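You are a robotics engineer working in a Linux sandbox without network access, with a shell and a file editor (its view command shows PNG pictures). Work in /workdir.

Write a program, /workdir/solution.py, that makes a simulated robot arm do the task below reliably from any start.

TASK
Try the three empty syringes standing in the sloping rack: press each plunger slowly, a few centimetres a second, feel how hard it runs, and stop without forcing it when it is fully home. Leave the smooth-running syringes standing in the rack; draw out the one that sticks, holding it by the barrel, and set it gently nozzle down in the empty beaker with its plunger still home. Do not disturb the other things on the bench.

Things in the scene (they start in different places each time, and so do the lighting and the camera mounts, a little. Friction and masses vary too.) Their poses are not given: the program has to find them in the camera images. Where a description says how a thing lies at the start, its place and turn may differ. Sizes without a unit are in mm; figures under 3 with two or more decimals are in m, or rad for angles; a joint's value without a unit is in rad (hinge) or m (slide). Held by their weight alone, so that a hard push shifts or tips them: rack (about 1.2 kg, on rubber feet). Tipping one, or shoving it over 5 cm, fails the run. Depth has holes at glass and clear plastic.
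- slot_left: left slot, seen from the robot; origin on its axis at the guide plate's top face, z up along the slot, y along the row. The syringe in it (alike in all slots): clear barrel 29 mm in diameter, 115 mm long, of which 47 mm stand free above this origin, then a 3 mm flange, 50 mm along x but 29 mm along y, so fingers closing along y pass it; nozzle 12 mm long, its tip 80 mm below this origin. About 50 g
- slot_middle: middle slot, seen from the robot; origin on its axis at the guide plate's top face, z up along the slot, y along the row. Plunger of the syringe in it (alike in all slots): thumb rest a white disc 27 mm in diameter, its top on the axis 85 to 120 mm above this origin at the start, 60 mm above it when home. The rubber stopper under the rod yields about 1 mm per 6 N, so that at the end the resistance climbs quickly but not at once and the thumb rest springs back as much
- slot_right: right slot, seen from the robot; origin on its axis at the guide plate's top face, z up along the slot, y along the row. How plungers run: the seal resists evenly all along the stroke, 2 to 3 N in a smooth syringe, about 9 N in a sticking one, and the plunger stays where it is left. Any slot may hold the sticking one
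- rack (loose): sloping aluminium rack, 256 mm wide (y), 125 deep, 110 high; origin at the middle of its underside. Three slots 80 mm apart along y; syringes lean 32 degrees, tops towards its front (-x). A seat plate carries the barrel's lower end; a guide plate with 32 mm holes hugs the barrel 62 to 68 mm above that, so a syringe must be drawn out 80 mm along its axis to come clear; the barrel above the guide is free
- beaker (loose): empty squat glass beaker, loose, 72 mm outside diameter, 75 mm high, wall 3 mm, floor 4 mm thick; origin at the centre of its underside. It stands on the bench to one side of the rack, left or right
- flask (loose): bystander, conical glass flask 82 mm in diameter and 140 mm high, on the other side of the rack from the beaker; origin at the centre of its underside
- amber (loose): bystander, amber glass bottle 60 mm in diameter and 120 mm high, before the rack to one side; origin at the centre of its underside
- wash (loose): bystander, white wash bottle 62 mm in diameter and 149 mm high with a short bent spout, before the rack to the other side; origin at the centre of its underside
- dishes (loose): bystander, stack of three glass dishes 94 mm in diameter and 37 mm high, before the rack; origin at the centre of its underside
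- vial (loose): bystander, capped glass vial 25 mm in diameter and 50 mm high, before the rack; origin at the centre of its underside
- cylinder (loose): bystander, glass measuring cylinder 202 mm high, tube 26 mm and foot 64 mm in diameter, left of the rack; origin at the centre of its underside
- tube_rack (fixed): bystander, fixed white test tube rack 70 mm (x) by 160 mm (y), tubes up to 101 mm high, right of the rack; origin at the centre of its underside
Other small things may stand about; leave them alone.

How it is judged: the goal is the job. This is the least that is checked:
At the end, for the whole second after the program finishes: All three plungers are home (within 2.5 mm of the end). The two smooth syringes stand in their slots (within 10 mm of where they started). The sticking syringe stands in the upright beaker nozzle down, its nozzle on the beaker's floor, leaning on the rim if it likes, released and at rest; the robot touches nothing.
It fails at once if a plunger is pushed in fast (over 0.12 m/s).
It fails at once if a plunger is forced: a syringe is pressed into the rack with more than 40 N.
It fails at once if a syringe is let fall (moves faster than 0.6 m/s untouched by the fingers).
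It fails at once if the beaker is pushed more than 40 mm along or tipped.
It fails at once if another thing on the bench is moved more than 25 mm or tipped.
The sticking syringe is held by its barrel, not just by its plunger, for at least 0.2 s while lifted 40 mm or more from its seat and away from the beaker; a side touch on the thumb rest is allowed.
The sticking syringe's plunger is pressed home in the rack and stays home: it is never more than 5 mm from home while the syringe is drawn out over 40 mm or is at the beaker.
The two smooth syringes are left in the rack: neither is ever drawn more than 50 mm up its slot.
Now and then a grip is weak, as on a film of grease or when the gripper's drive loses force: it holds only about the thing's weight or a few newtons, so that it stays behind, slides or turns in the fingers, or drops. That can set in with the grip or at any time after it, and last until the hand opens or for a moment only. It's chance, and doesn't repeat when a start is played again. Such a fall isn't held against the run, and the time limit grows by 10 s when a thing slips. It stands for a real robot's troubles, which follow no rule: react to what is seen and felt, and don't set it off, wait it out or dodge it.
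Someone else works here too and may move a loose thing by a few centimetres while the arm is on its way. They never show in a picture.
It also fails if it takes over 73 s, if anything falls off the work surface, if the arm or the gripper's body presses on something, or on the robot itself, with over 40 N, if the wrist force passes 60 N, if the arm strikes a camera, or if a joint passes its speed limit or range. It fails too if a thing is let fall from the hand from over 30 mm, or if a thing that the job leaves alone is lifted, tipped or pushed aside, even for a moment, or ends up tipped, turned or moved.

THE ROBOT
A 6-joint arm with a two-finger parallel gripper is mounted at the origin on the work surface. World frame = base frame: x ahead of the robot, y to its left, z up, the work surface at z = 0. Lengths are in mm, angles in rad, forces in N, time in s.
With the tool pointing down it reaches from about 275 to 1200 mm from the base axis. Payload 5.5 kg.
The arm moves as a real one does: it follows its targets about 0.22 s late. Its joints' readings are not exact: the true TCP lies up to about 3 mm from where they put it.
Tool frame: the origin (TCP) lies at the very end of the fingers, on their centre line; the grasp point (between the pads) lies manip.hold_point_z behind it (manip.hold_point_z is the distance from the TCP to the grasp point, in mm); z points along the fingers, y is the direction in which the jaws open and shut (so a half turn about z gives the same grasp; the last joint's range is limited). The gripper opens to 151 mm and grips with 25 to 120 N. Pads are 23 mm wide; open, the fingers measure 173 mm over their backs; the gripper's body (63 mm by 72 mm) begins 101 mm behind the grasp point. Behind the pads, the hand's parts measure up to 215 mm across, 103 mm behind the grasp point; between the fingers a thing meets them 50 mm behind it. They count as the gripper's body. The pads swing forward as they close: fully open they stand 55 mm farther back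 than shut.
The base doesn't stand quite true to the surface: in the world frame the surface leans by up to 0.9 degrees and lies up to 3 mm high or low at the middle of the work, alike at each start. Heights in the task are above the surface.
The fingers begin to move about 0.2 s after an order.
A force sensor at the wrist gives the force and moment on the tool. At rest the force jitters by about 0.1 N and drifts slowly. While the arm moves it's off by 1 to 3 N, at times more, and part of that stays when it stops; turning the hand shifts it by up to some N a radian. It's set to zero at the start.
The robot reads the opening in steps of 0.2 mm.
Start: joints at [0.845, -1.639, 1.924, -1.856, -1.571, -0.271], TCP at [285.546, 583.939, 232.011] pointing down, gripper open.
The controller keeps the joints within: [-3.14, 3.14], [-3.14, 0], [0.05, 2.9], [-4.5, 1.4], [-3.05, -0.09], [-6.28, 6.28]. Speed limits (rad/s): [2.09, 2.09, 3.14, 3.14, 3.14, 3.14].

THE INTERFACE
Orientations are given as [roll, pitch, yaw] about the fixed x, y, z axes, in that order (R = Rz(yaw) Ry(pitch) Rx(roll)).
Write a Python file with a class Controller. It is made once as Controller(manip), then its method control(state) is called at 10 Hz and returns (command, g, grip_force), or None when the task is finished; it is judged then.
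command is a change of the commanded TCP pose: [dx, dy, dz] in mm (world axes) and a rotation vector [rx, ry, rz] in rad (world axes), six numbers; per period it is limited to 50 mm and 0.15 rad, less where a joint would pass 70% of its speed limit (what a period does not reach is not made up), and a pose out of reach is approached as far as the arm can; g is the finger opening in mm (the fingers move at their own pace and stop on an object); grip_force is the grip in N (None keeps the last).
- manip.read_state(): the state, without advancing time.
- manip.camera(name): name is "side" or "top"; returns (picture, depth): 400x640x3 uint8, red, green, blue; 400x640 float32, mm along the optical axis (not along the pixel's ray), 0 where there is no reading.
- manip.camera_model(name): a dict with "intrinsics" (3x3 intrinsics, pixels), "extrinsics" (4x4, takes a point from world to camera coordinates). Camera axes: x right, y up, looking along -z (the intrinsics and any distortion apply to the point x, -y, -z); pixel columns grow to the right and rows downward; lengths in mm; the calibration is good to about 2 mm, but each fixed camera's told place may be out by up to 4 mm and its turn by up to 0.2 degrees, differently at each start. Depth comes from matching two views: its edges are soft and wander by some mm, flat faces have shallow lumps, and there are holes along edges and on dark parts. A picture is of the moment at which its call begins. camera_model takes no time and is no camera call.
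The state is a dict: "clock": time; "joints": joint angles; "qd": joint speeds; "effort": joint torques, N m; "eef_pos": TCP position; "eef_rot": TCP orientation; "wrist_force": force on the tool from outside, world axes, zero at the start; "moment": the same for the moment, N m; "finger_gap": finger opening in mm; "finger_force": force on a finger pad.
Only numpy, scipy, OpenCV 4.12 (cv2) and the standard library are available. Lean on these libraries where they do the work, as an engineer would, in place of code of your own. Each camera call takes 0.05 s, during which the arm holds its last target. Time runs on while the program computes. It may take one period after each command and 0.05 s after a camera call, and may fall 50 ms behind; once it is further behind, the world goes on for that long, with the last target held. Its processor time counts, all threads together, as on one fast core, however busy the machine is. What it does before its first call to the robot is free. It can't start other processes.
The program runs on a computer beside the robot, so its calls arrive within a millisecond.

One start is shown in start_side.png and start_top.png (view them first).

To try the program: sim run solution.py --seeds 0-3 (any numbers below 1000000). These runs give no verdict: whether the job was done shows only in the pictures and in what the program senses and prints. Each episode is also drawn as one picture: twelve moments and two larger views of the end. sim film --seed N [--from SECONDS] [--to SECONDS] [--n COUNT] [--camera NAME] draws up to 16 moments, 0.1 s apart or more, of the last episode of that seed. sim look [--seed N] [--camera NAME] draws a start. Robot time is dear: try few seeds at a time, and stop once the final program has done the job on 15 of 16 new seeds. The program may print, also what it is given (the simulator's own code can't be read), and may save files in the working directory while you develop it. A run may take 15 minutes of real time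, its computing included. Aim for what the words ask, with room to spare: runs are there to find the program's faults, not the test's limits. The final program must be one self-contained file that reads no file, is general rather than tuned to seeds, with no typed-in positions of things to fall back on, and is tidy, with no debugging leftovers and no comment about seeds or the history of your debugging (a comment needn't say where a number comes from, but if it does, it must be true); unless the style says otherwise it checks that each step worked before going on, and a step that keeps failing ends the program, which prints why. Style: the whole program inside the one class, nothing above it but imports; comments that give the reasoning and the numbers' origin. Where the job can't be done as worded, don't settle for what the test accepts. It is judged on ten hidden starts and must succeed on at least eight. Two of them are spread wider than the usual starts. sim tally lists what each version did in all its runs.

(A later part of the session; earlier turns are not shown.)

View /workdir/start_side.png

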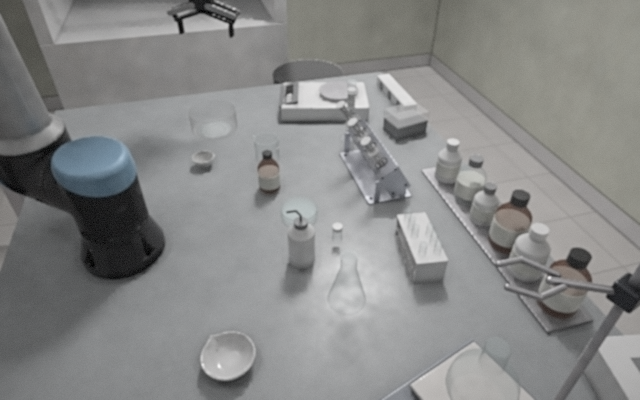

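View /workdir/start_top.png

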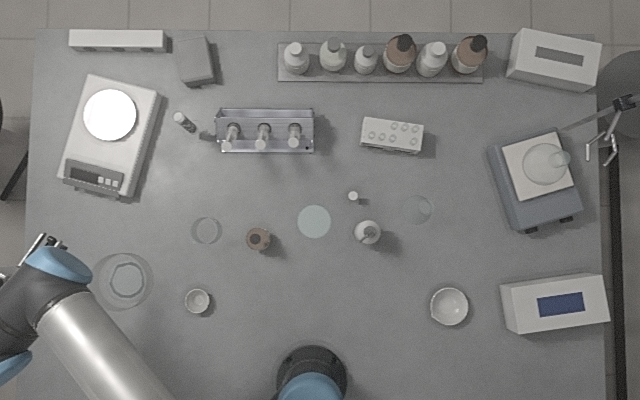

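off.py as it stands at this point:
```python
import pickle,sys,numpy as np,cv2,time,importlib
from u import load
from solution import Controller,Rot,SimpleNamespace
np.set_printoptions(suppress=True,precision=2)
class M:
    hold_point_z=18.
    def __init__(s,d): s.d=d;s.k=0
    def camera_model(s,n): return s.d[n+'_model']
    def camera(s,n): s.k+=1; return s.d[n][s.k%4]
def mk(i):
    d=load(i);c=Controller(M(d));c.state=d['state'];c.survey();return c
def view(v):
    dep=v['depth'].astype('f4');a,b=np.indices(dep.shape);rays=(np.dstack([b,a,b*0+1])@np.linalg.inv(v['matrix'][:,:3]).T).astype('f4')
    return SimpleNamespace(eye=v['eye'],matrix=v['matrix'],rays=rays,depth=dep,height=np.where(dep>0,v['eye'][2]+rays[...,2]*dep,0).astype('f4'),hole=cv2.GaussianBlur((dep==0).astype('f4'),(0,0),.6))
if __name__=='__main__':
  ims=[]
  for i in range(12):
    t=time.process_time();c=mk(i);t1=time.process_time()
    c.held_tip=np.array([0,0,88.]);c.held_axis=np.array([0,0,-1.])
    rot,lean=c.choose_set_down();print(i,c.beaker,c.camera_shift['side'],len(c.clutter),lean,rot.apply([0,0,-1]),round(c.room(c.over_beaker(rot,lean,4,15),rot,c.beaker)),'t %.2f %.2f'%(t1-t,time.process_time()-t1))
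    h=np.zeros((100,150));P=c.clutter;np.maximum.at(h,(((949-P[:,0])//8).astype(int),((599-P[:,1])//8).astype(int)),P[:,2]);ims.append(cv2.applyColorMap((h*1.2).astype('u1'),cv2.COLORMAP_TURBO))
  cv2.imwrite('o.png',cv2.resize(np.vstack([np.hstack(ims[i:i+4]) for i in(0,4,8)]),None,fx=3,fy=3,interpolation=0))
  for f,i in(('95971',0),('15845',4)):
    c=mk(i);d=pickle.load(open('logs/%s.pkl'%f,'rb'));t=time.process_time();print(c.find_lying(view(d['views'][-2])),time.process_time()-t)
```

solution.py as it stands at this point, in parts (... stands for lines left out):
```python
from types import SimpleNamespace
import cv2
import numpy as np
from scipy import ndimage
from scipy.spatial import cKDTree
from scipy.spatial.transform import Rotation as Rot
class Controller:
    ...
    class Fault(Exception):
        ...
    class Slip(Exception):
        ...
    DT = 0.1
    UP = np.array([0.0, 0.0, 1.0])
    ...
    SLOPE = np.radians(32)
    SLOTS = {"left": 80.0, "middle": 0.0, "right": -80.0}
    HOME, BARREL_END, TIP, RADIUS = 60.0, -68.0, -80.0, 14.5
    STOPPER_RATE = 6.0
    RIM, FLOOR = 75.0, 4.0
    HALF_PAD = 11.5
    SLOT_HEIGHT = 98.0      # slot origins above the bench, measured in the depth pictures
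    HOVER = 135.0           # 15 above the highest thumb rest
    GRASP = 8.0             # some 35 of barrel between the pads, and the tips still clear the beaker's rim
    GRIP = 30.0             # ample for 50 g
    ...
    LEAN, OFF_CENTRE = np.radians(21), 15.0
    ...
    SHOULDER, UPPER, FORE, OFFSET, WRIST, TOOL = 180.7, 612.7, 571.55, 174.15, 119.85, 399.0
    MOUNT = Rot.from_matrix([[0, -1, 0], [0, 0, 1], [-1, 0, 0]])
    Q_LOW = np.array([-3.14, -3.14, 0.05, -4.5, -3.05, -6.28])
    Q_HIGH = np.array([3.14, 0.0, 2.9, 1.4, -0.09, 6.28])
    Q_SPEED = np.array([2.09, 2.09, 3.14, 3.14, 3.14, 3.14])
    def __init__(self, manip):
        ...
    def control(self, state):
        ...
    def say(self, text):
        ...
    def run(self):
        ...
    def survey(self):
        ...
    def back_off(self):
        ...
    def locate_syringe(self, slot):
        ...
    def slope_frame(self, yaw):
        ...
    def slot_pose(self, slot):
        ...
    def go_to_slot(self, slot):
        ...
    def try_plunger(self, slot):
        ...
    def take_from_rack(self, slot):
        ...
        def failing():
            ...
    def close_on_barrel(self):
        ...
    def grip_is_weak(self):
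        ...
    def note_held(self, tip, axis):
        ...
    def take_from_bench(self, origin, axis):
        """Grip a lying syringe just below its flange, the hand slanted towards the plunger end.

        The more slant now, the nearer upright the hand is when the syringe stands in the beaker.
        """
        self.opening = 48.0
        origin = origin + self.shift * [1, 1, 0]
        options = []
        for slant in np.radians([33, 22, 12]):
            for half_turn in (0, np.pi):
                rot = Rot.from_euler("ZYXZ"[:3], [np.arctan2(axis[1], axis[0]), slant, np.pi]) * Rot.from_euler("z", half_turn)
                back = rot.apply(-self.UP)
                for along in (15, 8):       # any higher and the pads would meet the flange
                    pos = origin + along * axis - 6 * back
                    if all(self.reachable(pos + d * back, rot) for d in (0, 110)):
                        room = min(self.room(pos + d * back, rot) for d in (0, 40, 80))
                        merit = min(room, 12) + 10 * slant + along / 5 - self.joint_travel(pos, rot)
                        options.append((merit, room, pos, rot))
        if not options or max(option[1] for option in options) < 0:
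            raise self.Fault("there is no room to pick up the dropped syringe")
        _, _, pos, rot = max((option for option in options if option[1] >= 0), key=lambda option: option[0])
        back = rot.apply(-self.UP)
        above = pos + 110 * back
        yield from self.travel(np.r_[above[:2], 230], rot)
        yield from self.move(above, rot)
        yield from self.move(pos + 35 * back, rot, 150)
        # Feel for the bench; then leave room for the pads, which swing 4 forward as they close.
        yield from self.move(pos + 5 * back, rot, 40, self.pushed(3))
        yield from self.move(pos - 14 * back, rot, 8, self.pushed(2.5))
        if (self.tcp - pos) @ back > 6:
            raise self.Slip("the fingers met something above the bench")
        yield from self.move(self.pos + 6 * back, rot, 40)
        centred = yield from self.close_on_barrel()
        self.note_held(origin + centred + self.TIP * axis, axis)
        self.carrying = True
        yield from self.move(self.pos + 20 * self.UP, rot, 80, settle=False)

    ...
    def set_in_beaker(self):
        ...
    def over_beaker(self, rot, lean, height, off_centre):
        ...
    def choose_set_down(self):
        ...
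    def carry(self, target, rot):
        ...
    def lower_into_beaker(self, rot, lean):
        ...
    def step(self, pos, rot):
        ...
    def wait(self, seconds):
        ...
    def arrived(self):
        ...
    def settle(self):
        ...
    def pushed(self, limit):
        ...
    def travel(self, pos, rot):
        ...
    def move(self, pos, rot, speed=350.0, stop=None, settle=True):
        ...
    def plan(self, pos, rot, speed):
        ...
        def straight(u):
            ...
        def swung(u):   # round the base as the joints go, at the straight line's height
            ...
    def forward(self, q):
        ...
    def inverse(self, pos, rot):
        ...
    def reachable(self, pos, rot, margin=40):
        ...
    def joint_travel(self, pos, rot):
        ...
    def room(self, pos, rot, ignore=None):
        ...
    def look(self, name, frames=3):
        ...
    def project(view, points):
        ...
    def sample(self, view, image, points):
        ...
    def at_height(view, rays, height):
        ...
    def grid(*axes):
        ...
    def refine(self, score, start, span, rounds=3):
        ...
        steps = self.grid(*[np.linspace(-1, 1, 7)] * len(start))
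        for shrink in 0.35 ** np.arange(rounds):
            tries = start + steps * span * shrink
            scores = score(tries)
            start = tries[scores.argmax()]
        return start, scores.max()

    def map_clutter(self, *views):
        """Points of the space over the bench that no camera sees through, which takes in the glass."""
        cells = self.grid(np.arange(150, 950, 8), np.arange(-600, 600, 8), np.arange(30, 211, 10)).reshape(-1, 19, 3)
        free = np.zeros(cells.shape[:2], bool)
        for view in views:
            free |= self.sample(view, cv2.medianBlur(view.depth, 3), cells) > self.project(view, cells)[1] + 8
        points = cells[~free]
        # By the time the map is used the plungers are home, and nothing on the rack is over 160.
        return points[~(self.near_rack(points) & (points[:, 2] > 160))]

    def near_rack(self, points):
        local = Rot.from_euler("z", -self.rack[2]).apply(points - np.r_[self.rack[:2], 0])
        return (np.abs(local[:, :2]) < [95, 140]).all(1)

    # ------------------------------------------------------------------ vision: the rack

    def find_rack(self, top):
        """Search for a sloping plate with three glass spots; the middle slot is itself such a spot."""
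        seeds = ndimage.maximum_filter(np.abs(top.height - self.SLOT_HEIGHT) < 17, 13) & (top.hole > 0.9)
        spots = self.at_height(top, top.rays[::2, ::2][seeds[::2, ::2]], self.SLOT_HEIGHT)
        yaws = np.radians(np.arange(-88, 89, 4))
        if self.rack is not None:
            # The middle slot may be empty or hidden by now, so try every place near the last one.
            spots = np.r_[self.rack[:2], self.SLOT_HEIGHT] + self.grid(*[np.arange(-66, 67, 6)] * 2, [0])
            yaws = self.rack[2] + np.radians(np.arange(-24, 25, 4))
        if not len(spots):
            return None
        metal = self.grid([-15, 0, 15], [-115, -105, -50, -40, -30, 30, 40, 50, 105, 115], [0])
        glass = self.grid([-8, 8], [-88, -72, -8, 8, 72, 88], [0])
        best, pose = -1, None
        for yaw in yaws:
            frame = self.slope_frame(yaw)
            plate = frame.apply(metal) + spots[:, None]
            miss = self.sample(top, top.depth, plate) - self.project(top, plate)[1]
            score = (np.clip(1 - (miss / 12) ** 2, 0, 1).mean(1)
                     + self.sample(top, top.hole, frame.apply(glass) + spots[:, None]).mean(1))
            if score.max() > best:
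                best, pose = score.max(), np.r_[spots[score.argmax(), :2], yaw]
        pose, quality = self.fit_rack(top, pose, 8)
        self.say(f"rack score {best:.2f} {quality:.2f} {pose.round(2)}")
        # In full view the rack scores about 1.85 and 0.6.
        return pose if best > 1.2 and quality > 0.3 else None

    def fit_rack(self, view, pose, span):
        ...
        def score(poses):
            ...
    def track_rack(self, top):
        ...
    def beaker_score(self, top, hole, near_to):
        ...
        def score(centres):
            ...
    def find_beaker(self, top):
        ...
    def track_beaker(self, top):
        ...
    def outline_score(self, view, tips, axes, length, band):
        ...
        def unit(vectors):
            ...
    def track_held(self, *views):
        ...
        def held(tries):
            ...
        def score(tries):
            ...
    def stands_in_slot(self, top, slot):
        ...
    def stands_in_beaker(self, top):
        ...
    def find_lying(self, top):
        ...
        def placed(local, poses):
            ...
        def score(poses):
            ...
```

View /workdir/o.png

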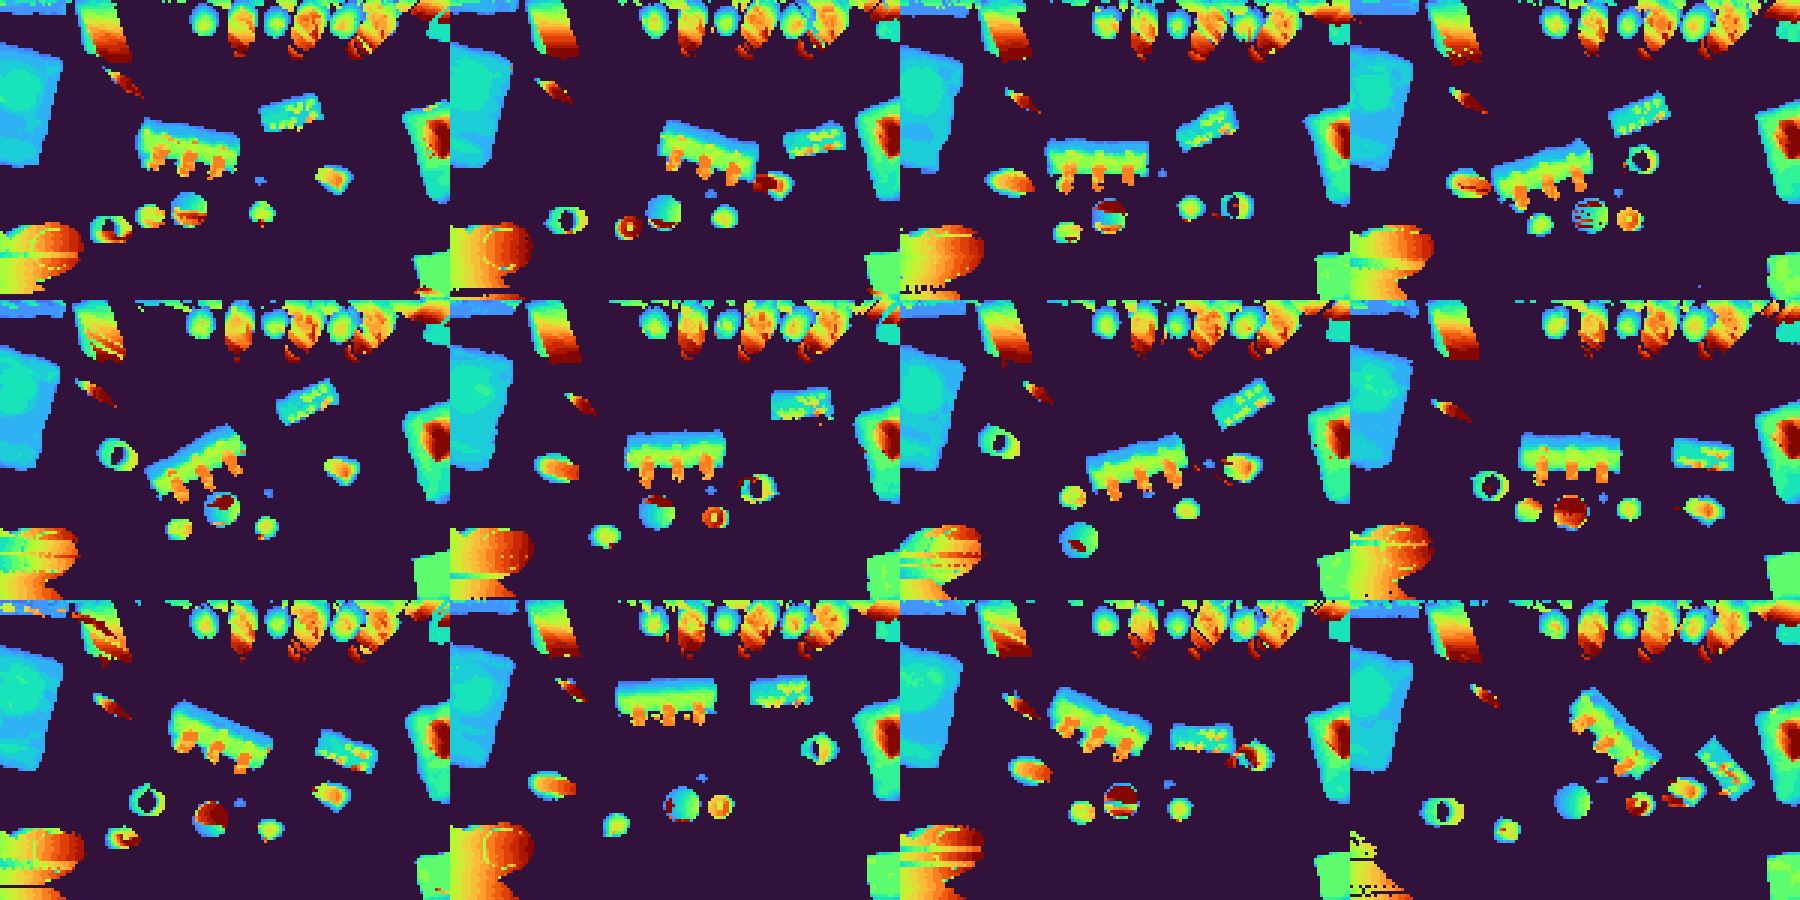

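```bash
cd /workdir; python3 - <<'E'
s=open('solution.py').read()
a=s.index('    def map_clutter');b=s.index('    def near_rack')
s=s[:a]+'''    def map_clutter(self, top, side):
        """Points on the things on the bench. Glass is whatever neither camera sees through."""
        levels = np.arange(30, 211, 10)
        cells = self.grid(np.arange(150, 950, 8), np.arange(-600, 600, 8), levels).reshape(-1, len(levels), 3)
        free = np.zeros(cells.shape[:2], bool)
        for view in (top, side):
            free |= self.sample(view, cv2.medianBlur(view.depth, 3), cells) > self.project(view, cells)[1] + 8
        # Only what stands on the bench counts: two outlines also cross in thin air.
        solid = cells[~np.logical_or.accumulate(free, axis=1)]
        # That misses overhangs, which the top camera measures, and the beaker's thin wall.
        seen = (top.eye + top.rays * top.depth[..., None])[::2, ::2][np.abs(top.height[::2, ::2] - 120) < 90]
        angle, height = self.grid(np.linspace(0, 2 * np.pi, 30), [30, 45, 60, self.RIM]).T
        wall = np.c_[self.beaker + 36 * np.c_[np.cos(angle), np.sin(angle)], height]
        points = np.r_[solid, seen, wall]
        # By the time the map is used the plungers are home, and nothing on the rack is over 160.
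        return points[~(self.near_rack(points) & (points[:, 2] > 160))]

'''+s[b:]
s=s.replace('"ZYXZ"[:3]','"ZYX"')
open('solution.py','w').write(s)
E
sed -i 's/P=c.clutter;/P=c.clutter;P=P[(abs(P[:,0]-550)<398)\&(abs(P[:,1])<598)];/' off.py; python3 off.py | grep -v "rack score"; cat solution.py tail.txt > dev.py; sim run dev.py --seeds 1-4
```

View /workdir/o.png

```text
0 [331.29 311.21] [7.34 0.32 0.  ] 29396 [-0.97  0.26  0.  ] [-0.35  0.09  0.93] 52 t 0.21 0.17
1 [357.59 290.03] [ 4.91 -4.98  0.  ] 30141 [-0.97  0.26  0.  ] [-0.35  0.09  0.93] 73 t 0.18 0.16
2 [ 392.58 -302.45] [  4.32 -11.19   0.  ] 28707 [-0.97 -0.26  0.  ] [-0.35 -0.09  0.93] 71 t 0.15 0.16
3 [ 518.98 -187.15] [ 3.26 -0.17  0.  ] 28825 [-0.97 -0.26  0.  ] [-0.35 -0.09  0.93] 57 t 0.14 0.12
4 [535.13 288.5 ] [-1.08 11.68  0.  ] 28354 [-0.97  0.26  0.  ] [-0.35  0.09  0.93] 74 t 0.14 0.16
5 [ 444.81 -228.19] [ 1.08 -2.75  0.  ] 29758 [-0.97 -0.26  0.  ] [-0.35 -0.09  0.93] 52 t 0.14 0.13
6 [566.9  339.52] [-0.76 -5.08  0.  ] 28948 [-0.97  0.26  0.  ] [-0.35  0.09  0.93] 105 t 0.19 0.17
7 [451.13 225.87] [4.64 3.43 0.  ] 29227 [-0.97  0.26  0.  ] [-0.35  0.09  0.93] 51 t 0.19 0.18
8 [408.78 208.11] [ 4.66 -7.75  0.  ] 29999 [-0.97  0.26  0.  ] [-0.35  0.09  0.93] 21 t 0.21 0.20
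9 [ 548.95 -393.17] [12.   -0.91  0.  ] 28670 [-0.97 -0.26  0.  ] [-0.35 -0.09  0.93] 82 t 0.21 0.19
10 [ 525.28 -353.78] [  3.26 -10.11   0.  ] 29478 [-0.97 -0.26  0.  ] [-0.35 -0.09  0.93] 63 t 0.17 0.18
11 [381.17 357.77] [-3.83 -7.36  0.  ] 26853 [-0.97  0.26  0.  ] [-0.35  0.09  0.93] 73 t 0.18 0.12
[  0.0 s] lying [384.04 368.49   3.02] 0.89 18.6 0.3
(array([375.11, 369.61,  14.5 ]), array([-0.99,  0.12,  0.  ])) 0.03261933000000017
[  0.0 s] lying [267.45 180.61   0.32] 0.89 3.2 14.2
(array([258.9, 177.8,  14.5]), array([-0.95, -0.31, -0.  ])) 0.03194728999999974
seed 1: ran (45.06 s, 0.06 s of it while the program computed)
  peaks (forces smoothed over 0.04 s; joint_speed as a share of its limit): {'wrist_N': 17.17, 'joint_speed': 0.49}
  printed:
    /workdir/logs/15845.pkl
    [  0.0 s] rack score 1.86 0.64 [498.33  60.75   0.51]
    [  4.3 s] rack score 1.89 0.63 [498.22  60.64   0.51]
    [  8.7 s] left plunger runs at 8.8 N and is home (-0.7 mm from where expected)
    [  9.9 s] rack score 1.93 0.64 [498.31  60.64   0.51]
    [ 14.1 s] middle plunger runs at 2.7 N and is home (+1.4 mm from where expected)
    [ 15.3 s] rack score 1.88 0.64 [498.44  60.75   0.51]
    [ 19.6 s] right plunger runs at 2.0 N and is home (+0.3 mm from where expected)
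    [ 19.6 s] the left syringe sticks
    [ 21.0 s] rack score 1.90 0.63 [498.22  60.64   0.51]
    [ 33.1 s] held [-0.01 -1.65] 0.75 0.74
    [ 33.1 s] beaker score 0.48 [ 0.5 -1.8]
    [ 38.9 s] nozzle touched -2.1 mm from the expected floor
    [ 40.7 s] rim False 10.0
    [ 43.6 s] beaker score 0.42 [-6.5  1.8]
    [ 43.6 s] the beaker has moved 7 mm
    [ 43.6 s] thumb pixels 54
    [ 43.6 s] the syringe is seen: beaker
seed 2: ran (41.88 s, 0.07 s of it while the program computed)
  peaks (forces smoothed over 0.04 s; joint_speed as a share of its limit): {'wrist_N': 19.22, 'joint_speed': 0.47}
  printed:
    /workdir/logs/20060.pkl
    [  0.0 s] rack score 1.85 0.65 [ 5.2728e+02 -8.9810e+01 -2.8000e-01]
    [  3.6 s] rack score 1.87 0.64 [ 5.2705e+02 -9.0020e+01 -2.8000e-01]
    [  8.0 s] left plunger runs at 9.0 N and is home (+0.3 mm from where expected)
    [  9.2 s] rack score 1.83 0.64 [ 5.2901e+02 -9.0250e+01 -2.9000e-01]
    [ 13.4 s] middle plunger runs at 2.2 N and is home (+1.2 mm from where expected)
    [ 14.6 s] rack score 1.84 0.63 [ 5.289e+02 -9.025e+01 -2.900e-01]
    [ 18.8 s] right plunger runs at 2.7 N and is home (+1.0 mm from where expected)
    [ 18.8 s] the left syringe sticks
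    [ 20.4 s] rack score 1.86 0.63 [ 5.2891e+02 -9.0250e+01 -2.9000e-01]
    [ 30.5 s] held [0.02 1.  ] 0.80 0.80
    [ 30.5 s] beaker score 0.46 [ 0.7 -1.1]
    [ 35.7 s] nozzle touched +1.8 mm from the expected floor
    [ 37.5 s] rim False 10.0
    [ 40.4 s] beaker score 0.35 [-4.2  1.2]
    [ 40.4 s] the beaker has moved 4 mm
    [ 40.4 s] thumb pixels 43
    [ 40.4 s] the syringe is seen: beaker
seed 3: ran (44.23 s, 0.17 s of it while the program computed)
  peaks (forces smoothed over 0.04 s; joint_speed as a share of its limit): {'wrist_N': 19.27, 'joint_speed': 0.46}
  printed:
    /workdir/logs/33007.pkl
    [  0.0 s] rack score 1.82 0.65 [4.7132e+02 7.2220e+01 3.1000e-01]
    [  4.0 s] rack score 1.85 0.65 [4.7132e+02 7.2330e+01 3.1000e-01]
    [  8.4 s] left plunger runs at 2.1 N and is home (-0.2 mm from where expected)
    [  9.7 s] rack score 1.91 0.65 [4.711e+02 7.233e+01 3.100e-01]
    [ 14.2 s] middle plunger runs at 8.9 N and is home (-1.1 mm from where expected)
    [ 15.4 s] rack score 1.90 0.66 [4.7121e+02 7.2220e+01 3.1000e-01]
    [ 19.7 s] right plunger runs at 2.7 N and is home (+1.0 mm from where expected)
    [ 19.7 s] the middle syringe sticks
    [ 20.9 s] rack score 1.90 0.66 [4.7121e+02 7.2220e+01 3.1000e-01]
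    [ 31.6 s] held [-0.01 -5.7 ] 0.76 0.75
    [ 31.6 s] beaker score 0.36 [2.2 2. ]
    [ 31.6 s] the beaker has moved 3 mm
    [ 32.3 s] held [-0.01 -3.7 ] 0.72 0.71
    [ 32.3 s] beaker score 0.36 [0. 0.]
    [ 38.0 s] nozzle touched -1.0 mm from the expected floor
    [ 39.9 s] rim False 10.0
    [ 42.8 s] beaker score 0.34 [-4.9 -2.5]
    [ 42.8 s] the beaker has moved 6 mm
    [ 42.8 s] thumb pixels 31
    [ 42.8 s] the syringe is seen: beaker
seed 4: ran (44.6 s)
  peaks (forces smoothed over 0.04 s; joint_speed as a share of its limit): {'wrist_N': 19.16, 'joint_speed': 0.48}
  printed:
    /workdir/logs/18606.pkl
    [  0.0 s] rack score 1.85 0.65 [ 5.0493e+02  6.6030e+01 -3.0000e-02]
    [  3.1 s] rack score 1.86 0.65 [ 5.0493e+02  6.6030e+01 -3.0000e-02]
    [  8.0 s] left plunger runs at 8.7 N and is home (-3.1 mm from where expected)
    [  9.2 s] rack score 1.88 0.65 [ 5.0493e+02  6.6030e+01 -3.0000e-02]
    [ 13.4 s] middle plunger runs at 2.4 N and is home (+1.3 mm from where expected)
    [ 14.6 s] rack score 1.90 0.65 [ 5.0504e+02  6.5910e+01 -3.0000e-02]
    [ 18.9 s] right plunger runs at 1.9 N and is home (+0.4 mm from where expected)
    [ 18.9 s] the left syringe sticks
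    [ 20.6 s] rack score 1.88 0.65 [ 5.0493e+02  6.6140e+01 -3.0000e-02]
    [ 33.0 s] held [-0.03 15.  ] 0.60 0.54
    [ 33.0 s] beaker score 0.50 [0.9 1.5]
    [ 38.5 s] nozzle touched +0.5 mm from the expected floor
    [ 40.2 s] rim False 10.0
    [ 43.1 s] beaker score 0.44 [-6.  -2.9]
    [ 43.1 s] the beaker has moved 7 mm
    [ 43.1 s] thumb pixels 51
    [ 43.1 s] the syringe is seen: beaker
seed 1 drawn, picture: /workdir/pics/film_20_1.png
seed 2 drawn, picture: /workdir/pics/film_20_2.png
seed 3 drawn, picture: /workdir/pics/film_20_3.png
seed 4 drawn, picture: /workdir/pics/film_20_4.png
4 run
```

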